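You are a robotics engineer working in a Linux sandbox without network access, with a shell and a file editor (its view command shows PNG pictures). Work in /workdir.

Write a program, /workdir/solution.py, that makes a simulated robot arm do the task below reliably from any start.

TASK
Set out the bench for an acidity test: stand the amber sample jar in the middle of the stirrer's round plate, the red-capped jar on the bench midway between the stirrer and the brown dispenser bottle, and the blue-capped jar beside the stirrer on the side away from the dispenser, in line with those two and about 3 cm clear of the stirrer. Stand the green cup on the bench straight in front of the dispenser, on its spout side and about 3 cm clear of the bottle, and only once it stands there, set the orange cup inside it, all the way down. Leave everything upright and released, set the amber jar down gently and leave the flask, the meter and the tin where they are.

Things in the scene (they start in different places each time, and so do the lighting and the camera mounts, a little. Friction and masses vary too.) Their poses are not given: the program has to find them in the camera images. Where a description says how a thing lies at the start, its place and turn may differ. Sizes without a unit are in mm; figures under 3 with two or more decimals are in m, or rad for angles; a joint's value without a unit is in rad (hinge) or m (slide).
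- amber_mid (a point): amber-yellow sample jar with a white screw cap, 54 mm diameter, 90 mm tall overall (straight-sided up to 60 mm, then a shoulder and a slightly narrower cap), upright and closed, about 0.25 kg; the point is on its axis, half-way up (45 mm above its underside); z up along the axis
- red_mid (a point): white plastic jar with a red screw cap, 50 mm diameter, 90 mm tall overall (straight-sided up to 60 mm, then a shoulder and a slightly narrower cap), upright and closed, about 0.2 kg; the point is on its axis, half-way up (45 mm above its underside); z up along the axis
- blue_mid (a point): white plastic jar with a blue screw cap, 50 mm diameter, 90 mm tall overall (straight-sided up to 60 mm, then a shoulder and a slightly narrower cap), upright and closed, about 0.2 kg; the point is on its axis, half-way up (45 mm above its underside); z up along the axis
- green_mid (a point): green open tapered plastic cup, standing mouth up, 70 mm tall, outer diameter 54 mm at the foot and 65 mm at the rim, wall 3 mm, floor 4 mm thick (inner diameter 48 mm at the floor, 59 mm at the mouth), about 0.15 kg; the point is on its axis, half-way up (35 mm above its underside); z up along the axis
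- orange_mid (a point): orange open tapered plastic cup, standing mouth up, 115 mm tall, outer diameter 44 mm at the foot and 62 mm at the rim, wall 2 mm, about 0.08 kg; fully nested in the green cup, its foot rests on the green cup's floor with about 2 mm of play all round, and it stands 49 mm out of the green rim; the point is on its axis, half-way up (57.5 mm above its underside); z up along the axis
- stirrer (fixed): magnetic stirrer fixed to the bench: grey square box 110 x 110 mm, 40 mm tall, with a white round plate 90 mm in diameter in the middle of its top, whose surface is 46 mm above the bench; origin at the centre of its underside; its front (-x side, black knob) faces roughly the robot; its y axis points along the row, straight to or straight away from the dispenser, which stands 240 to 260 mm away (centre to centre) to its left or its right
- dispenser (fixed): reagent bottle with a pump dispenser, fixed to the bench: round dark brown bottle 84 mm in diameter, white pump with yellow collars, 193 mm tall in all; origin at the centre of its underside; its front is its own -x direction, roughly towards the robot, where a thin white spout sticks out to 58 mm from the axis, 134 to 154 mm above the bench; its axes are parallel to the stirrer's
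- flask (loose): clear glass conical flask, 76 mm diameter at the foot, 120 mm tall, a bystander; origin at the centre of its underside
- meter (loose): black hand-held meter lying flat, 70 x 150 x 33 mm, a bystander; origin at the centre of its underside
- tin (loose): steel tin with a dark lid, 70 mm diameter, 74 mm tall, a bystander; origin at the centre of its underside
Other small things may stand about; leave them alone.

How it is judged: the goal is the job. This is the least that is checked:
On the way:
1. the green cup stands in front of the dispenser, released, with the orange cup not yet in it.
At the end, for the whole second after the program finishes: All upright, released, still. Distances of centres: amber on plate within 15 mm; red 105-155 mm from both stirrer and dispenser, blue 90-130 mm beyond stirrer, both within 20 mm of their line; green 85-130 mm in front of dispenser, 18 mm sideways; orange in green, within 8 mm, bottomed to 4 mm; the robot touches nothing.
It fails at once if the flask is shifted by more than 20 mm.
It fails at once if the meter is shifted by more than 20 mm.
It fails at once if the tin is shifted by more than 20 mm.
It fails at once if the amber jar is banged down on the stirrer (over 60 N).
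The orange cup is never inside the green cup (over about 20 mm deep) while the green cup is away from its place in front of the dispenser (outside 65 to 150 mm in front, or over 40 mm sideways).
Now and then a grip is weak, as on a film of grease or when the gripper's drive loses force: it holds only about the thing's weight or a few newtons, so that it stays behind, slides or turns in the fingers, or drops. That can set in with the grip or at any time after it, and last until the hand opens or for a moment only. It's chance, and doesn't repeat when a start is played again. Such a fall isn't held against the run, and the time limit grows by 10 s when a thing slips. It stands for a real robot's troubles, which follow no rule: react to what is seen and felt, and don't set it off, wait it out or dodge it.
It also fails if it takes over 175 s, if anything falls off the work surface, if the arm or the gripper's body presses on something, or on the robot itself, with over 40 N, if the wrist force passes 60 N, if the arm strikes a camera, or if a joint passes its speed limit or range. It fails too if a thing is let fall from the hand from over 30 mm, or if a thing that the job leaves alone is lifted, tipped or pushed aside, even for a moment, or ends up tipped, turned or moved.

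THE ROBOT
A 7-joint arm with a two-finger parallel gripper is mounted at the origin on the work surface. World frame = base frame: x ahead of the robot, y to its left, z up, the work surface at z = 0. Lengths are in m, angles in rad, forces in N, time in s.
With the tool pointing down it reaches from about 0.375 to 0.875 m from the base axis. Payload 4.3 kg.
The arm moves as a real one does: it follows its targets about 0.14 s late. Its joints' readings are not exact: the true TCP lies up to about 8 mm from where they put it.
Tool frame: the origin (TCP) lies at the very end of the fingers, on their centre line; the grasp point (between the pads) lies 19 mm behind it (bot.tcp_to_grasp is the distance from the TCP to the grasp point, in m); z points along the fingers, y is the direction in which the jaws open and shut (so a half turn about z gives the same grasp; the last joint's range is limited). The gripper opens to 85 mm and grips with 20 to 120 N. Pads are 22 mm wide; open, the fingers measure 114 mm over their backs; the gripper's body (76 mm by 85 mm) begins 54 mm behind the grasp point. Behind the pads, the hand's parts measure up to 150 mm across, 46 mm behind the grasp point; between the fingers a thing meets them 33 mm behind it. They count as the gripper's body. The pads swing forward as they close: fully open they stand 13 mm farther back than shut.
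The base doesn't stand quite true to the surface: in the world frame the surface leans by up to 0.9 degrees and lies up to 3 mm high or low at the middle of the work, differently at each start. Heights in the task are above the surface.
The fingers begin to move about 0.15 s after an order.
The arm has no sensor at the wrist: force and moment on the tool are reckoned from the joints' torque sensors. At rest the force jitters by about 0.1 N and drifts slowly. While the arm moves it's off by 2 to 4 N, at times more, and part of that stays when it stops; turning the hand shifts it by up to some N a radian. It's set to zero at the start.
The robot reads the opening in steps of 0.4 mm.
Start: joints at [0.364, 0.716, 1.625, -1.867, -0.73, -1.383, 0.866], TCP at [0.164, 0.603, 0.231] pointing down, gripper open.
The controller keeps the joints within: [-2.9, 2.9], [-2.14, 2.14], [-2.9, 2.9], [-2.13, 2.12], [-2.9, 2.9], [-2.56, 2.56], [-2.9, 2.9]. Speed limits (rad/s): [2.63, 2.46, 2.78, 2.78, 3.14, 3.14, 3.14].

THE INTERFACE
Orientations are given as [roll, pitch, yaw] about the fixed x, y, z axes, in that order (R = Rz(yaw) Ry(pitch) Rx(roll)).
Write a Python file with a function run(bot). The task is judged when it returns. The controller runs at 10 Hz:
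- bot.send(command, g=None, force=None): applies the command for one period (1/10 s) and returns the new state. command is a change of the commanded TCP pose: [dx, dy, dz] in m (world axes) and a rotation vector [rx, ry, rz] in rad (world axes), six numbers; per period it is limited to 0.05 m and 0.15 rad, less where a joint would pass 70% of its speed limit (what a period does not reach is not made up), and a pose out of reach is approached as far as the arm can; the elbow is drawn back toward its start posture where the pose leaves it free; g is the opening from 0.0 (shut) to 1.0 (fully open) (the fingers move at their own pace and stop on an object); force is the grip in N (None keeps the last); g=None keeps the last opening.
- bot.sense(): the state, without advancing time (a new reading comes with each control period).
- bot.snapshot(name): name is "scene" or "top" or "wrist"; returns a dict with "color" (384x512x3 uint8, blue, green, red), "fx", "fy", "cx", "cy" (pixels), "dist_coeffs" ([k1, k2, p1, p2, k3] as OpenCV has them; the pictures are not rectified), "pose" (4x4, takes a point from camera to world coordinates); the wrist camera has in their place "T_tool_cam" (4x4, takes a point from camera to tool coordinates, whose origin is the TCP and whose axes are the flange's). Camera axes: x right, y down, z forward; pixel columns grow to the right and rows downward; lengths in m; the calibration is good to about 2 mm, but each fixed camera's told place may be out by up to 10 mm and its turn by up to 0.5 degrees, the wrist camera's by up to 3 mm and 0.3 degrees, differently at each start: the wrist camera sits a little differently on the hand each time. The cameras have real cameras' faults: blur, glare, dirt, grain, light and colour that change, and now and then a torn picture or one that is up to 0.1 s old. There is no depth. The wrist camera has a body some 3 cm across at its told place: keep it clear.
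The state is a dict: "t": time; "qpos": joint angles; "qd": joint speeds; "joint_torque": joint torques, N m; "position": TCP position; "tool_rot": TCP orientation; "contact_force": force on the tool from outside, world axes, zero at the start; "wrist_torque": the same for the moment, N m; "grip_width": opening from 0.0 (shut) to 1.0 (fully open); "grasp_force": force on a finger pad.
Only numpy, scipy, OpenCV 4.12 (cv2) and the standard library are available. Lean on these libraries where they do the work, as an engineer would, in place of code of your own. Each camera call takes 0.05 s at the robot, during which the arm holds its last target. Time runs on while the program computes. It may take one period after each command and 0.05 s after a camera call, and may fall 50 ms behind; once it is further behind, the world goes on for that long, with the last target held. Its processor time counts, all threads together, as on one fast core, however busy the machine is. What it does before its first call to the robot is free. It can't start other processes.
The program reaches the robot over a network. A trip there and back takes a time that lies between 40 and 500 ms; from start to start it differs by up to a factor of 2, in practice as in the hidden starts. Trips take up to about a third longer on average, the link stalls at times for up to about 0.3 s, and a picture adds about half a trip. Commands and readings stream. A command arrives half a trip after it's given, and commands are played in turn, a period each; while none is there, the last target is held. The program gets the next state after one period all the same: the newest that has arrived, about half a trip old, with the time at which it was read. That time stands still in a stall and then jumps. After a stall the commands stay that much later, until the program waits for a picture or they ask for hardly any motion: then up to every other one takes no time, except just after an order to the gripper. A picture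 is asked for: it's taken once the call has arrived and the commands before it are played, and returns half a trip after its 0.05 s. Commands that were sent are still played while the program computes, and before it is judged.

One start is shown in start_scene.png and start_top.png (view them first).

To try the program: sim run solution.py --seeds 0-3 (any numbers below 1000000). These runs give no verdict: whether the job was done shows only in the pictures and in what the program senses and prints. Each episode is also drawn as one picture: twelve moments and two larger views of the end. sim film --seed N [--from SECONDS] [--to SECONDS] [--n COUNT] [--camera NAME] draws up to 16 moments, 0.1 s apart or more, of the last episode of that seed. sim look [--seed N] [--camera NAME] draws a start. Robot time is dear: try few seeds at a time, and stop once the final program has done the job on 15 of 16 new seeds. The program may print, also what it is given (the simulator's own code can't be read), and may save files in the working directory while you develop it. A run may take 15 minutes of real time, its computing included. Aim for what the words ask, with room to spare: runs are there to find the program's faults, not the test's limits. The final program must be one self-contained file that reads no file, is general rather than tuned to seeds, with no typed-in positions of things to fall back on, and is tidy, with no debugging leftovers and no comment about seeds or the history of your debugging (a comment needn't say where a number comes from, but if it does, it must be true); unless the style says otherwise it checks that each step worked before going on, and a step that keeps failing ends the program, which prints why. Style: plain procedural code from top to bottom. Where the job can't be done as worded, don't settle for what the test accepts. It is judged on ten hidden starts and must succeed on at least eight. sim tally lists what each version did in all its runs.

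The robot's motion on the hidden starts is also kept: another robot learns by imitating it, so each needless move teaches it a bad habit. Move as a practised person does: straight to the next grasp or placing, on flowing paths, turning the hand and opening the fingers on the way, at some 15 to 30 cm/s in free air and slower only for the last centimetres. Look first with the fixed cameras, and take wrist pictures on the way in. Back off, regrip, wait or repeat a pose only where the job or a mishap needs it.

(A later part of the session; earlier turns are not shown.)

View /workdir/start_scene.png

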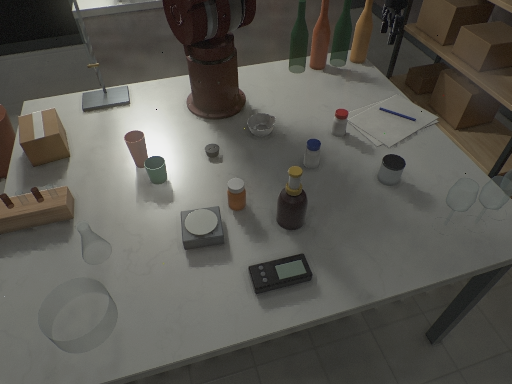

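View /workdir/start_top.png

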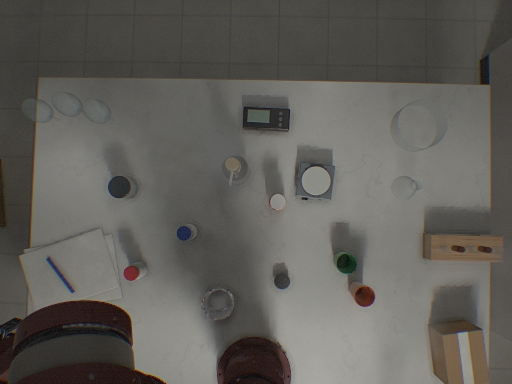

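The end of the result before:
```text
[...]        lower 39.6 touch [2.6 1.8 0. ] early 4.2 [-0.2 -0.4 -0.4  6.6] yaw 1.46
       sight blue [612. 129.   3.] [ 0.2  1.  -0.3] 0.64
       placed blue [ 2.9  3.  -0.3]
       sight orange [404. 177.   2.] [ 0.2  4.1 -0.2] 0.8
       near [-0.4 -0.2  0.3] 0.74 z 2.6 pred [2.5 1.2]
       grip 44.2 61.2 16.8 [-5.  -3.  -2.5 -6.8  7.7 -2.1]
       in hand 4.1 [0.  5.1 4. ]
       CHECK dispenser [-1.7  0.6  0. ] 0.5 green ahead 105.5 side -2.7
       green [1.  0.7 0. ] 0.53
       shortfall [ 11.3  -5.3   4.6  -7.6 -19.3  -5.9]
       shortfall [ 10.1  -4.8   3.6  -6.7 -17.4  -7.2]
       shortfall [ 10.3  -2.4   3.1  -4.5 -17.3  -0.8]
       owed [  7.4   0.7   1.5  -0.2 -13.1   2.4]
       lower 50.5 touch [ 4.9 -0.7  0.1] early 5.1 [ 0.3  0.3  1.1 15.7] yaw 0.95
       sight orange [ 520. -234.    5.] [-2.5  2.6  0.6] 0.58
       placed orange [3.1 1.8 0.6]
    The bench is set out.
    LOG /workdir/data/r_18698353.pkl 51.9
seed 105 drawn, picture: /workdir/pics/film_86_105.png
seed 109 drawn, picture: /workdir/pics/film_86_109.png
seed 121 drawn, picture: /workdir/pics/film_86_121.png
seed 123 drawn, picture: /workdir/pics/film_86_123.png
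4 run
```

```bash
cd /workdir && cat dev/tr.py; python3 dev/tr.py data/r_18698353.pkl 44 51 | cut -c1-200
```

View /workdir/pics/film_86_121.png

```text
import sys,pickle,numpy as np
np.set_printoptions(precision=1,suppress=True,linewidth=170)
L=pickle.load(open(sys.argv[1],'rb'));t0,t1=map(float,sys.argv[2:4])
p=L[0][3]['position'].copy()
for e in L:
    s=e[3]
    if e[0]=='send': p=p+e[1][:3]
    if t0<=s['t']<=t1: print('%.2f'%s['t'],e[1] if e[0]=='shot' else 'g=%s'%e[2],p*1e3,s['position']*1e3,s['contact_force'],'%.1f %.1f'%(s['grip_width']*85,s['grasp_force']))
44.02 wrist [406.6 183.   87.8] [409.1 184.3  89.8] [-1.2 -1.4 -1.1] 79.3 0.0
44.12 g=None [406.6 183.   87.8] [409.1 184.3  89.8] [-1.3 -1.4 -0.9] 65.9 0.1
44.23 g=None [406.6 183.   87.8] [409.  184.5  89.8] [-4.1 -1.  19.5] 61.2 16.8
44.33 g=None [404.1 181.5  89.1] [409.  184.6  89.8] [-3.6 -1.1 19. ] 61.2 16.9
44.42 g=None [402.9 180.8  94.5] [408.9 184.5  89.8] [-2.9 -1.3 17.5] 61.2 17.3
44.52 g=None [402.3 180.2 105.2] [408.3 184.3  90. ] [ 1.5 -1.7  6.2] 61.2 19.9
44.63 g=None [402.7 177.4 119.6] [404.2 181.7  92.8] [-0.1 -1.3 -2.4] 61.2 21.9
44.72 g=None [405.  168.4 133.9] [399.5 178.5  99.2] [-0.1 -2.5 -1.9] 61.2 22.0
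44.83 g=None [409.7 151.5 145.4] [394.7 173.5 112.8] [-0.3 -1.7 -1. ] 61.2 22.0
44.93 g=None [416.1 128.6 154. ] [391.7 163.6 127.2] [-0.8 -0.6 -1.5] 61.2 22.0
45.02 g=None [423.1 103.4 160.6] [392.2 152.7 136.7] [-1.  -0.  -1.1] 61.2 22.0
45.12 g=None [430.2  78.  166.3] [398.8 132.5 147.1] [ 0.1 -0.1 -1.2] 61.2 22.0
45.23 g=None [437.3  52.5 171.3] [406.3 108.2 154.3] [ 0.8 -1.  -1.3] 61.2 22.0
45.33 g=None [444.5  26.8 175.8] [413.1  82.7 159.8] [-0.2 -0.7 -0.4] 61.2 22.0
45.42 g=None [451.7   1.1 179.7] [419.3  59.9 164.2] [-0.2 -0.8 -0.6] 61.2 22.0
45.52 g=None [458.9 -24.7 183.2] [427.5  33.5 170.1] [ 0.3 -0.9 -0.6] 61.2 22.0
45.63 g=None [466.1 -50.5 186.3] [435.9   6.8 175.4] [ 1.2 -0.8  0.3] 61.2 22.0
45.73 g=None [473.4 -76.4 188.8] [443.3 -18.1 179. ] [-0.1 -0.5  0. ] 61.2 22.0
45.83 g=None [ 480.6 -102.3  190.9] [450.7 -43.2 181.8] [-0.4 -0.4 -0.1] 61.2 22.0
45.92 g=None [ 487.8 -128.   192.4] [457.1 -66.7 184. ] [-1.5 -0.3 -0.3] 61.2 22.0
46.02 g=None [ 494.7 -152.7  193.2] [463.8 -92.  186. ] [-1.1  0.2 -0.6] 61.2 22.0
46.12 g=None [ 501.1 -175.3  193.4] [ 470.6 -114.5  187.4] [-0.5 -0.9 -0.5] 61.2 22.0
46.23 g=None [ 506.5 -194.8  193. ] [ 479.  -141.2  188.4] [-1.5  0.1 -1.3] 61.2 22.0
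46.32 g=None [ 510.9 -210.5  191.9] [ 484.6 -159.7  188.7] [-1.  -1.  -0.6] 61.2 22.0
46.43 g=None [ 514.2 -222.1  190.2] [ 491.9 -183.2  188.4] [ 0.1 -0.1 -1. ] 61.2 22.0
46.52 g=None [ 516.3 -229.7  188.1] [ 496.5 -198.5  187.5] [-0.9  0.4 -0.7] 61.2 22.0
46.63 g=None [ 517.4 -233.7  186.3] [ 500.5 -212.4  185.7] [-0.8 -1.  -1.4] 61.2 22.0
46.73 g=None [ 517.8 -235.2  185.2] [ 503.1 -220.4  184. ] [-0.5 -0.6 -1.2] 61.2 22.0
46.83 g=None [ 517.9 -235.5  184.8] [ 508.  -226.8  183.7] [ 1.1 -1.7 -0.1] 61.2 22.0
46.91 g=None [ 517.9 -235.5  184.8] [ 509.7 -228.9  182.7] [ 1.2 -1.4  0.2] 61.2 22.0
47.02 g=None [ 517.9 -235.5  184.8] [ 509.1 -229.2  180.2] [ 0.5 -1.5  0. ] 61.2 22.0
47.22 wrist [ 517.9 -235.5  184.8] [ 509.  -228.7  179.7] [ 0.2 -1.5 -0.3] 61.2 22.0
47.31 g=None [ 517.9 -235.5  184.8] [ 510.2 -229.3  180.7] [ 0.6 -1.5  0.1] 61.2 22.0
47.41 g=None [ 517.9 -235.5  184.8] [ 510.  -231.6  181.2] [-0.4 -1.1 -0.8] 61.2 22.0
47.51 g=None [ 517.9 -235.5  184.8] [ 513.  -234.7  182.7] [-0.7 -1.  -1.5] 61.2 22.0
47.62 g=None [ 521.4 -235.   185. ] [ 519.5 -234.6  185.4] [-0.2 -1.4 -0.7] 61.2 22.0
47.71 g=None [ 522.6 -234.1  182.7] [ 520.7 -233.8  185.8] [-0.7 -0.9 -1. ] 61.2 22.0
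47.81 g=None [ 522.6 -232.8  176.9] [ 520.4 -234.   185.3] [-1.  -0.7 -0.8] 61.2 22.0
47.91 g=None [ 522.2 -231.8  167.8] [ 520.4 -234.2  184. ] [-1.3 -1.2 -0.2] 61.2 22.0
48.01 g=None [ 522.  -231.3  156.8] [ 522.8 -233.7  180.7] [-0.7 -1.2  0.6] 61.2 22.0
48.11 g=None [ 522.1 -231.2  144.9] [ 522.8 -232.7  172.7] [-0.5 -1.4  0.4] 61.2 22.0
48.21 g=None [ 522.1 -231.2  132.9] [ 521.6 -231.7  160.6] [-0.3 -0.5  0.3] 61.2 22.0
48.30 g=None [ 522.2 -231.2  121.5] [ 521.  -231.2  148.3] [-0.4 -0.5 -1.2] 61.2 22.0
48.41 g=None [ 522.2 -231.2  111.9] [ 521.4 -230.9  134.6] [-0.   0.  -1.3] 61.2 22.0
48.51 g=None [ 522.2 -231.2  105.1] [ 522.1 -231.   123.4] [ 0.3 -0.4 -1. ] 61.2 22.0
48.62 g=None [ 522.2 -231.2  101.2] [ 521.6 -231.6  112.9] [-0.5 -0.7 -0.6] 61.2 22.0
48.71 g=None [ 522.2 -231.2   99.4] [ 521.  -231.8  106.4] [-0.9 -0.3 -1.6] 61.2 22.0
48.81 g=None [ 522.2 -231.2   98.5] [ 521.4 -231.3  102.1] [-0.8 -0.1 -1. ] 61.2 22.0
48.90 g=None [ 522.2 -231.2   98. ] [ 522.2 -230.8  100.5] [-1.  -0.6 -1.4] 61.2 22.0
49.01 g=None [ 522.2 -231.2   97.5] [ 522.8 -230.8   99.8] [-1.1 -0.6 -1.2] 61.2 22.0
49.12 g=None [ 522.2 -231.2   97.1] [ 522.8 -231.1   99.4] [-0.8 -0.5 -1.4] 61.2 22.0
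49.21 g=None [ 522.2 -231.2   96.6] [ 522.5 -231.3   98.8] [-0.5 -0.5 -1.4] 61.2 22.0
49.31 g=None [ 522.2 -231.2   96.2] [ 522.4 -231.2   98. ] [-0.2 -0.6 -1.4] 61.2 22.0
49.41 g=None [ 522.2 -231.2   95.7] [ 522.3 -231.1   97.3] [-0.1 -0.7 -1.3] 61.2 22.0
49.51 g=None [ 522.2 -231.2   95.3] [ 522.2 -231.    96.7] [-0.3 -0.6 -1.3] 61.2 22.0
49.61 g=None [ 522.2 -231.2   94.8] [ 522.2 -231.    96.2] [-0.5 -0.4 -1.2] 61.2 22.0
49.71 g=None [ 522.2 -231.2   94.4] [ 522.2 -231.    95.8] [-0.3 -0.5 -1.1] 61.2 22.0
49.81 g=None [ 522.2 -231.2   93.9] [ 522.2 -231.    95.3] [-0.2 -0.5 -1. ] 61.2 22.0
49.91 g=None [ 522.2 -231.2   93.5] [ 522.2 -231.    94.9] [-0.3 -0.6 -1.2] 61.2 22.0
50.02 g=None [ 522.2 -231.2   93. ] [ 522.2 -231.    94.4] [-0.5 -0.5 -0.9] 61.2 22.0
50.09 g=None [ 522.2 -231.2   92.6] [ 522.2 -231.    94.1] [-0.3 -0.4 -1. ] 61.2 22.0
50.21 g=None [ 522.2 -231.2   92.1] [ 522.1 -231.    93.5] [-0.5 -0.5 -0.8] 61.2 22.0
50.31 g=None [ 522.2 -231.2   91.7] [ 522.2 -231.    93.1] [-0.7 -0.3 -0.7] 61.2 22.0
50.42 g=None [ 522.2 -231.2   91.2] [ 522.1 -231.    92.6] [-0.9 -0.4  0.1] 61.2 22.0
50.52 g=None [ 522.2 -231.2   90.8] [ 522.2 -231.1   92.3] [-3.3  1.3 14.7] 61.2 22.9
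50.61 g=1 [ 522.2 -231.2   95.3] [ 522.2 -231.1   92.1] [-5.1  2.8 23.4] 61.2 23.5
50.71 g=None [ 522.2 -231.2   95.3] [ 522.2 -231.1   92.1] [-6.2  3.6 27.5] 61.2 23.9
50.81 g=None [ 522.2 -231.2   95.3] [ 522.3 -231.2   92.2] [-0.6 -0.6  0.3] 67.0 0.0
50.99 wrist [ 522.2 -231.2   95.3] [ 521.8 -230.5   93.2] [-0.3 -0.7 -0.3] 85.1 0.0
```

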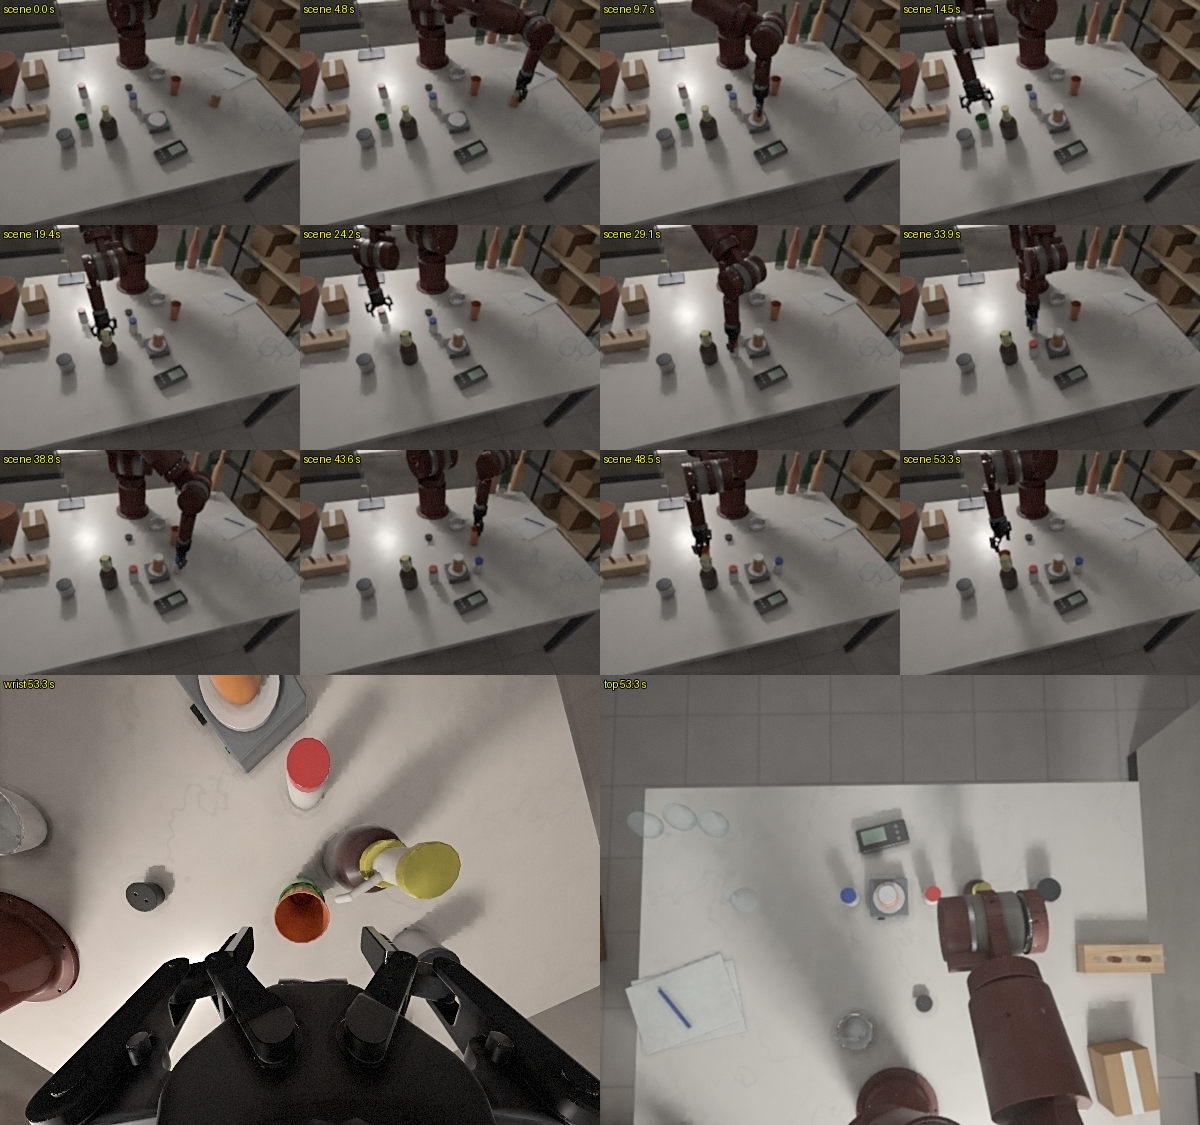

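```bash
cd /workdir && cat > /tmp/q.py <<'E'
import sys,pickle,numpy as np
np.set_printoptions(precision=2,suppress=True,linewidth=200)
L=pickle.load(open(sys.argv[1],'rb'));t0,t1=map(float,sys.argv[2:4])
p=L[0][3]['position'].copy()
for e in L:
    s=e[3]
    if e[0]=='send': p=p+e[1][:3]
    if t0<=s['t']<=t1: print('%.2f'%s['t'],e[0],((p-s['position'])*1e3).round(1),np.array(s['qpos']),np.array(s['qd']))
E
python3 /tmp/q.py data/r_18698353.pkl 46.2 48.3; echo; python3 /tmp/q.py data/r_18698353.pkl 36.2 37.9;echo;  python3 /tmp/q.py data/r_18698353.pkl 43.2 44.4
```

```text
46.23 send [ 27.6 -53.6   4.6] [-0.24  0.41  0.06 -1.86 -0.03 -0.9  -1.21] [-0.7   0.11  0.38  0.24 -0.2  -0.14 -0.  ]
46.32 send [ 26.3 -50.8   3.2] [-0.29  0.42  0.1  -1.84 -0.05 -0.91 -1.21] [-0.7   0.11  0.44  0.22 -0.23 -0.13  0.11]
46.43 send [ 22.3 -38.9   1.8] [-0.37  0.44  0.15 -1.81 -0.08 -0.92 -1.19] [-0.63  0.1   0.45  0.17 -0.24 -0.1   0.14]
46.52 send [ 19.8 -31.2   0.6] [-0.43  0.44  0.19 -1.8  -0.1  -0.93 -1.18] [-0.56  0.09  0.44  0.11 -0.25 -0.08  0.17]
46.63 send [ 16.9 -21.3   0.6] [-0.48  0.45  0.24 -1.79 -0.13 -0.94 -1.16] [-0.47  0.06  0.43  0.04 -0.24 -0.04  0.19]
46.73 send [ 14.7 -14.8   1.2] [-0.52  0.46  0.28 -1.79 -0.15 -0.94 -1.14] [-0.41  0.03  0.43 -0.   -0.23 -0.01  0.2 ]
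46.83 send [ 9.9 -8.7  1.2] [-0.56  0.46  0.32 -1.79 -0.17 -0.94 -1.12] [-0.35  0.    0.42 -0.03 -0.22  0.    0.2 ]
46.91 send [ 8.2 -6.6  2.1] [-0.59  0.46  0.35 -1.8  -0.19 -0.94 -1.11] [-0.33 -0.    0.42 -0.1  -0.21  0.    0.2 ]
47.02 send [ 8.8 -6.4  4.6] [-0.62  0.46  0.4  -1.81 -0.21 -0.94 -1.08] [-0.31 -0.03  0.41 -0.14 -0.19 -0.    0.2 ]
47.22 shot [ 8.9 -6.8  5.1] [-0.68  0.45  0.48 -1.84 -0.25 -0.94 -1.05] [-0.24 -0.04  0.33 -0.09 -0.14 -0.01  0.12]
47.31 send [ 7.7 -6.2  4.1] [-0.7   0.45  0.5  -1.84 -0.25 -0.94 -1.04] [-0.08 -0.01  0.09 -0.   -0.05 -0.02  0.04]
47.41 send [ 7.9 -3.9  3.6] [-0.7   0.44  0.5  -1.84 -0.26 -0.94 -1.03] [-0.09  0.    0.07  0.   -0.08 -0.01  0.12]
47.51 send [ 4.9 -0.8  2.1] [-0.72  0.44  0.52 -1.84 -0.27 -0.94 -1.02] [-0.24 -0.02  0.34  0.   -0.16 -0.02  0.15]
47.62 send [ 1.9 -0.4 -0.4] [-0.75  0.44  0.56 -1.84 -0.29 -0.94 -1.  ] [-0.27 -0.03  0.4  -0.07 -0.13 -0.01  0.15]
47.71 send [ 1.9 -0.2 -3.1] [-0.77  0.44  0.6  -1.85 -0.3  -0.94 -0.99] [-0.24 -0.02  0.32 -0.1  -0.12 -0.    0.14]
47.81 send [ 2.2  1.1 -8.4] [-0.79  0.44  0.63 -1.86 -0.31 -0.94 -0.98] [-0.2  -0.01  0.27 -0.09 -0.13  0.    0.15]
47.91 send [  1.8   2.4 -16.2] [-0.81  0.44  0.65 -1.87 -0.32 -0.94 -0.96] [-0.17 -0.    0.24 -0.12 -0.15  0.1   0.17]
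48.01 send [ -0.8   2.4 -24. ] [-0.83  0.44  0.67 -1.89 -0.34 -0.93 -0.94] [-0.12  0.04  0.18 -0.17 -0.17  0.2   0.18]
48.11 send [ -0.7   1.4 -27.8] [-0.84  0.45  0.69 -1.9  -0.36 -0.91 -0.92] [-0.07  0.13  0.11 -0.18 -0.2   0.21  0.2 ]
48.21 send [  0.5   0.5 -27.6] [-0.84  0.46  0.69 -1.92 -0.38 -0.88 -0.9 ] [-0.03  0.19  0.04 -0.16 -0.22  0.23  0.2 ]
48.30 send [  1.1   0.  -26.8] [-0.84  0.48  0.7  -1.93 -0.4  -0.86 -0.89] [ 0.    0.21  0.   -0.13 -0.23  0.24  0.19]

36.27 send [38.1  7.3 -4. ] [-0.01  0.56  0.43 -1.82 -0.3  -0.84 -0.86] [-0.26  0.25  0.49  0.29 -0.39 -0.21  0.13]
36.37 send [30.5  3.6 -3.7] [-0.04  0.58  0.47 -1.8  -0.33 -0.86 -0.85] [-0.26  0.21  0.45  0.2  -0.36 -0.16  0.15]
36.48 send [21.9  0.5 -1.8] [-0.06  0.6   0.52 -1.79 -0.37 -0.87 -0.83] [-0.24  0.15  0.39  0.09 -0.32 -0.1   0.17]
36.57 send [16.9 -1.   0.3] [-0.09  0.61  0.55 -1.78 -0.4  -0.88 -0.81] [-0.23  0.1   0.35  0.   -0.28 -0.07  0.19]
36.67 send [12.1 -2.4  1.5] [-0.11  0.62  0.58 -1.78 -0.42 -0.88 -0.79] [-0.22  0.05  0.33 -0.   -0.24 -0.05  0.19]
36.77 send [ 8.  -3.4  0.9] [-0.13  0.62  0.61 -1.79 -0.44 -0.89 -0.78] [-0.22  0.01  0.31 -0.07 -0.21 -0.04  0.19]
36.96 shot [ 7.9 -3.1  0.9] [-0.17  0.62  0.67 -1.81 -0.48 -0.9  -0.74] [-0.18  0.    0.25 -0.07 -0.16 -0.04  0.12]
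37.05 send [ 6.3 -2.8  0.5] [-0.18  0.62  0.69 -1.81 -0.49 -0.9  -0.73] [-0.07  0.02  0.07  0.   -0.05 -0.01  0.04]
37.15 send [ 5.7 -0.5  1.2] [-0.19  0.63  0.69 -1.81 -0.49 -0.9  -0.73] [-0.06  0.02  0.03  0.   -0.06 -0.03  0.11]
37.25 send [2.5 1.5 0.5] [-0.2   0.63  0.7  -1.81 -0.51 -0.9  -0.71] [-0.18  0.02  0.26 -0.   -0.19 -0.05  0.15]
37.34 send [ 0.8 -0.  -1.6] [-0.22  0.63  0.73 -1.81 -0.53 -0.91 -0.7 ] [-0.23  0.02  0.36 -0.06 -0.18 -0.05  0.16]
37.46 send [ 1.3 -1.8 -4.4] [-0.24  0.63  0.77 -1.82 -0.55 -0.91 -0.68] [-0.21  0.03  0.29 -0.11 -0.16 -0.04  0.16]
37.55 send [ 0.9 -0.2 -9.3] [-0.26  0.64  0.8  -1.83 -0.56 -0.92 -0.67] [-0.19  0.05  0.23 -0.09 -0.19 -0.01  0.17]
37.65 send [ -0.7   1.5 -16.4] [-0.28  0.64  0.82 -1.84 -0.58 -0.92 -0.65] [-0.15  0.08  0.19 -0.09 -0.21 -0.    0.19]
37.76 send [ -0.1   2.7 -21.8] [-0.29  0.65  0.84 -1.85 -0.61 -0.92 -0.63] [-0.1   0.12  0.14 -0.13 -0.25  0.07  0.21]
37.85 send [  0.1   1.5 -24. ] [-0.3   0.67  0.85 -1.86 -0.63 -0.9  -0.61] [-0.06  0.17  0.08 -0.14 -0.28  0.17  0.22]

43.23 send [ -3.2  -0.1 -31.8] [ 0.36  0.36  0.21 -2.12 -0.11 -0.66 -0.81] [ 0.3   0.28 -0.34  0.    0.06  0.3  -0.06]
43.32 send [ -2.8  -0.4 -29.5] [ 0.39  0.39  0.17 -2.12 -0.11 -0.63 -0.82] [ 0.33  0.35 -0.38  0.    0.09  0.34 -0.09]
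43.43 send [ -1.4  -0.3 -18.6] [ 0.43  0.43  0.13 -2.12 -0.1  -0.59 -0.83] [ 0.26  0.33 -0.3  -0.    0.1   0.3  -0.1 ]
43.52 send [ -0.5  -0.3 -11.5] [ 0.44  0.45  0.11 -2.12 -0.09 -0.57 -0.84] [ 0.17  0.25 -0.19 -0.    0.08  0.23 -0.08]
43.62 send [-0.  -0.9 -4.4] [ 0.46  0.47  0.1  -2.12 -0.08 -0.55 -0.85] [ 0.07  0.11 -0.08 -0.    0.05  0.13 -0.05]
43.73 send [-0.8 -1.7 -2. ] [ 0.46  0.48  0.09 -2.12 -0.08 -0.54 -0.85] [ 0.02  0.02 -0.03 -0.    0.02  0.06 -0.02]
43.83 send [-1.9 -1.8 -1.9] [ 0.46  0.48  0.09 -2.12 -0.08 -0.54 -0.85] [-0.   -0.   -0.02  0.    0.01  0.02 -0.01]
44.02 shot [-2.6 -1.3 -2. ] [ 0.46  0.48  0.09 -2.12 -0.08 -0.53 -0.85] [-0.  0. -0.  0.  0.  0. -0.]
44.12 send [-2.6 -1.3 -2. ] [ 0.46  0.48  0.09 -2.12 -0.08 -0.53 -0.85] [ 0.01  0.   -0.    0.    0.    0.   -0.  ]
44.23 send [-2.4 -1.5 -2. ] [ 0.46  0.48  0.09 -2.12 -0.08 -0.53 -0.85] [ 0.01  0.   -0.    0.   -0.    0.    0.  ]
44.33 send [-4.9 -3.1 -0.7] [ 0.46  0.48  0.09 -2.12 -0.08 -0.53 -0.85] [ 0.  0. -0. -0. -0. -0.  0.]
```

```bash
cd /workdir && cat > /tmp/q2.py <<'E'
import sys,pickle,glob,os,numpy as np
np.set_printoptions(precision=1,suppress=True,linewidth=200)
for f in sorted(glob.glob('data/r_*.pkl'),key=os.path.getmtime)[-20:]:
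    L=pickle.load(open(f,'rb'))
    p=L[0][3]['position'].copy();out=[];last=None;prev=np.zeros(3);shot=None
    for e in L:
        s=e[3]
        if e[0]=='shot': shot=(p-s['position'],s['qd'][2],s['t'])
        if e[0]=='send':
            if e[2]==1 and shot is not None:
                d=(p-s['position'])
                out.append('t%.0f loss %s hover %s q3d %.2f'%(s['t'],((d-prev)[:2]*1e3),((shot[0]-d)[:2]*1e3),shot[1]));prev=d
            p=p+e[1][:3]
    print(f,len(out));print('   '+'\n   '.join(o for o in out))
E
python3 /tmp/q2.py | cut -c1-100
```

```text
data/r_17578886.pkl 5
   t11 loss [-0.2 -0.2] hover [-2.2  0.8] q3d -0.00
   t21 loss [0.2 0.3] hover [-0.4 -0.4] q3d -0.00
   t30 loss [-0.5 -0.2] hover [ 0.5 -0.9] q3d 0.20
   t40 loss [0.5 0.1] hover [1.  0.8] q3d -0.00
   t49 loss [-0.9 -0. ] hover [-1.4 -1.8] q3d 0.33
data/r_17580413.pkl 5
   t12 loss [ 0.  -0.2] hover [-0.7 -0.8] q3d 0.25
   t21 loss [-0.1  0.2] hover [0.8 0.9] q3d -0.01
   t32 loss [-0.2  0. ] hover [-3.6 -0.6] q3d 0.28
   t41 loss [0.2 0.1] hover [-0.9  1.6] q3d 0.21
   t52 loss [-0.  -0.2] hover [-0.4 -3.2] q3d 0.24
data/r_17580863.pkl 5
   t11 loss [-0.2 -0.4] hover [ 0.3 -0.8] q3d 0.04
   t21 loss [-0.   0.3] hover [-2.1 -3.3] q3d 0.29
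   t30 loss [ 0.1 -0.1] hover [-3.   0.9] q3d 0.18
   t40 loss [ 0.1 -0.1] hover [-2.4  0.5] q3d 0.11
   t51 loss [-0.3 -0. ] hover [-0.8 -0.7] q3d 0.30
data/r_17581820.pkl 5
   t11 loss [-0.1 -0.5] hover [-0.7  1. ] q3d 0.22
   t22 loss [-0.   0.3] hover [-0.7 -1.6] q3d 0.15
   t33 loss [-0.3  0.1] hover [-1.3  0.2] q3d 0.20
   t42 loss [ 0.2 -0.3] hover [-2.7 -0.7] q3d 0.16
   t53 loss [-0.1  0.1] hover [ 1.  -0.5] q3d 0.11
data/r_17614551.pkl 2
   t7 loss [ -8.4 -25. ] hover [ 8.1 24.7] q3d -0.01
   t8 loss [10.8 16.8] hover [-2.8  7.9] q3d -0.01
data/r_17650093.pkl 5
   t6 loss [ 28.3 -27.9] hover [-29.   27.7] q3d -0.01
   t7 loss [-26.4  28.3] hover [-2.5 -0.7] q3d -0.01
   t22 loss [-1.8 -1.2] hover [-0.5  1.8] q3d -0.00
   t34 loss [-0.1  0.4] hover [ 0.  -0.9] q3d 0.17
   t40 loss [68.5  3.2] hover [-71.1  -3.5] q3d -0.00
data/r_18041398.pkl 17
   t7 loss [ -8.1 -21.8] hover [ 7.8 21.5] q3d -0.01
   t8 loss [11.1 16. ] hover [-3.3  5.4] q3d -0.01
   t20 loss [-5.   4.4] hover [-1.4 -0.2] q3d -0.02
   t34 loss [1.8 1.4] hover [0.9 0.9] q3d -0.01
   t46 loss [ 0.2 -0.3] hover [-2.8  0.4] q3d 0.14
   t51 loss [-1.4 28.4] hover [  0.4 -27.8] q3d -0.00
   t52 loss [  7.9 -21. ] hover [-7.5 -6.8] q3d -0.00
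   t62 loss [-6.4 -7.4] hover [-0.7  0.7] q3d -0.01
   t74 loss [-0.   0.4] hover [ 1.6 -0.3] q3d -0.01
   t84 loss [ 0.1 -0.4] hover [-1.2  0.9] q3d 0.00
   t90 loss [ 22.6 -24.1] hover [-23.1  23.5] q3d -0.00
   t91 loss [-16.9  22.5] hover [-6.2  1. ] q3d -0.00
   t100 loss [-7.1  0.9] hover [-1.8  0.5] q3d -0.02
   t113 loss [1.6 0.3] hover [-2.5  1.7] q3d -0.00
   t123 loss [-0.6  0.3] hover [ 1.6 -0. ] q3d 0.11
   t128 loss [ 17.6 -31.6] hover [-17.1  32.1] q3d -0.00
   t129 loss [-15.   26.7] hover [-2.1  5.5] q3d -0.00
data/r_18090561.pkl 24
   t7 loss [ 26.9 -28.4] hover [-27.3  28.3] q3d -0.01
   t7 loss [-24.5  25.4] hover [-2.8  2.9] q3d -0.01
   t17 loss [-4.2  1.4] hover [-0.8  0.4] q3d -0.01
   t32 loss [2.  1.3] hover [-2.4 -0.2] q3d 0.19
   t44 loss [-0.4  0.1] hover [-2.6 -1.5] q3d 0.16
   t50 loss [52.9  1.4] hover [-55.2  -1.7] q3d -0.00
   t51 loss [-36.4  -2.3] hover [-18.8   0.5] q3d -0.00
   t63 loss [-18.4   0.8] hover [-0.9  0.1] q3d -0.02
   t78 loss [2.  0.7] hover [1.  0.3] q3d -0.00
   t89 loss [-0.3 -0.5] hover [-1.6 -2.5] q3d 0.26
   t95 loss [ 16.4 -26.6] hover [-17.6  25.2] q3d -0.01
   t96 loss [ 3.3 22.5] hover [-20.9   2.7] q3d -0.01
   t108 loss [-19.4   4.1] hover [-0.5  0.2] q3d 0.01
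   t123 loss [-0.3  0.4] hover [1.  0.5] q3d -0.02
   t135 loss [ 0.1 -0.3] hover [-0.4 -1. ] q3d 0.10
   t141 loss [ 2.8 43.5] hover [ -2.8 -43.5] q3d 0.04
   t142 loss [  9.8 -36.8] hover [-12.5  -6.7] q3d 0.04
   t145 loss [-14.9  -5.7] hover [-0.1 -0.2] q3d -0.01
   t148 loss [ 2.  -0.9] hover [0. 0.] q3d 0.00
   t158 loss [0.2 0. ] hover [ 0.9 -1.1] q3d 0.02
   t173 loss [-0.1  0.5] hover [ 1.6 -1.3] q3d -0.00
   t184 loss [ 0.1 -0.3] hover [1.3 0.6] q3d 0.00
   t189 loss [-14.4  47.8] hover [ 14.1 -47.6] q3d -0.00
   t190 loss [ 18.4 -34.2] hover [ -4.3 -13.4] q3d -0.00
data/r_18285466.pkl 5
   t10 loss [-0.3 -0.2] hover [ 0.9 -0.4] q3d -0.00
   t21 loss [-0.2 -0.1] hover [ 0.3 -0.4] q3d 0.20
   t30 loss [0.5 0.1] hover [-0.3  0.3] q3d -0.00
   t39 loss [-0.5 -0.1] hover [-0.2  0.1] q3d 0.13
   t47 loss [0.1 0.1] hover [-5.3 -2.4] q3d 0.27
data/r_18286766.pkl 5
   t11 loss [-0.9  0.2] hover [ 2.1 -1.8] q3d 0.25
   t21 loss [ 0.6 -0.5] hover [-2.1 -2.6] q3d 0.10
   t30 loss [ 0.1 -0.4] hover [0.9 0.6] q3d 0.03
   t40 loss [-0.3  0.6] hover [ 2.1 -1.7] q3d 0.23
   t50 loss [ 0.2 -0.1] hover [ 3.9 -5.6] q3d 0.26
data/r_18289773.pkl 5
   t9 loss [ 0.4 -0.6] hover [ 0.4 -1. ] q3d 0.06
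   t19 loss [-0.6 -0.3] hover [0.8 0.1] q3d 0.21
   t29 loss [0.8 0.6] hover [-1.2  0.1] q3d 0.00
   t38 loss [0.1 0. ] hover [-1.7 -1.5] q3d 0.25
   t48 loss [-0.8 -0.5] hover [0.6 0.4] q3d 0.20
data/r_18295205.pkl 5
   t11 loss [-0.3 -0.3] hover [-2.5 -2. ] q3d 0.27
   t20 loss [0.4 0.1] hover [0.9 0.7] q3d -0.01
   t30 loss [-0.5  0.1] hover [-2.5 -2. ] q3d 0.24
   t41 loss [ 0.2 -0. ] hover [-0.1 -0.3] q3d 0.06
   t51 loss [-0.9  0.3] hover [ 2.5 -0.4] q3d 0.30
data/r_18351009.pkl 5
   t9 loss [-0.2 -0.2] hover [ 0.8 -0.9] q3d -0.00
   t20 loss [-0.1 -0.2] hover [-1.2  0.8] q3d 0.18
   t30 loss [-0.1  0.3] hover [ 0.7 -2.4] q3d 0.04
   t39 loss [ 0.3 -0.1] hover [-2.5  0.2] q3d 0.18
   t49 loss [-0.4 -0.1] hover [-2.6 -0. ] q3d 0.17
data/r_18359571.pkl 5
   t11 loss [-0.2 -0.4] hover [-2.6 -2.3] q3d 0.28
   t22 loss [-0.1  0.1] hover [ 0. -1.] q3d 0.16
   t32 loss [0.2 0.3] hover [-2.1 -1.3] q3d 0.06
   t42 loss [-0.2 -0. ] hover [0.5 0.4] q3d 0.14
   t51 loss [ 0.2 -0.4] hover [-2.4 -0.5] q3d 0.09
data/r_18362684.pkl 6
   t10 loss [-0.1 -0.3] hover [ 0.1 -0.5] q3d -0.00
   t17 loss [18.1 -3. ] hover [-19.8   3.2] q3d -0.00
   t25 loss [-18.4   2.9] hover [-0.9 -2.9] q3d 0.25
   t36 loss [0.8 0.2] hover [-0.4  1.1] q3d -0.01
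   t45 loss [-0.8 -0.2] hover [ 0.3 -0.4] q3d 0.24
   t55 loss [-0.1  0.4] hover [-0.  -0.9] q3d 0.08
data/r_18379569.pkl 6
   t11 loss [-0.3 -0.3] hover [-4.7 -2.1] q3d 0.34
   t21 loss [0.2 0.1] hover [ 6.8 -2.4] q3d 0.26
   t33 loss [0.2 0.1] hover [ 0.7 -0.9] q3d 0.01
   t40 loss [ 7.9 17.8] hover [ -8.4 -17.9] q3d 0.16
   t50 loss [ -8.2 -17.9] hover [-3.  -0.6] q3d 0.07
   t60 loss [-0.3  0.4] hover [-0.7  0.1] q3d 0.13
data/r_18696289.pkl 5
   t9 loss [ 0.  -0.3] hover [1.3 0. ] q3d -0.02
   t20 loss [-0.1 -0. ] hover [-3.  -0.3] q3d 0.15
   t30 loss [0.1 0.1] hover [0.3 0.8] q3d -0.01
   t41 loss [-0.3 -0.1] hover [0.1 0.5] q3d 0.21
   t51 loss [ 0.1 -0. ] hover [1.  0.7] q3d 0.00
data/r_18696292.pkl 5
   t9 loss [-1.4 -0.8] hover [2.  0.7] q3d 0.19
   t19 loss [ 1.4 -0.2] hover [0.1 0.2] q3d -0.03
   t30 loss [-0.1  0.6] hover [0.5 1.8] q3d -0.00
   t38 loss [0.1 0.2] hover [-0.6 -0.1] q3d 0.11
   t49 loss [-0.3 -0.5] hover [ 2.3 -2.7] q3d 0.27
data/r_18698353.pkl 5
   t11 loss [-0.1 -0.4] hover [ 0.1 -1.5] q3d 0.00
   t20 loss [-0.2  0.5] hover [1.7 0.8] q3d -0.00
   t30 loss [-0.  -0.5] hover [0.4 0.2] q3d 0.23
   t40 loss [0.2 0. ] hover [ 8.  -2.9] q3d 0.25
   t51 loss [0.1 0.2] hover [ 8.9 -6.7] q3d 0.33
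data/r_18702066.pkl 5
   t11 loss [-0.1 -0.2] hover [-2.2 -1.3] q3d 0.25
   t22 loss [-0.5  0.1] hover [-2.3 -1.5] q3d 0.07
   t31 loss [-0.1 -0.5] hover [-0.7 -1.2] q3d 0.25
   t41 loss [0.3 0.3] hover [-2.1  1.6] q3d 0.13
   t51 loss [-0.1  0.1] hover [-1.9  1.3] q3d 0.17
```

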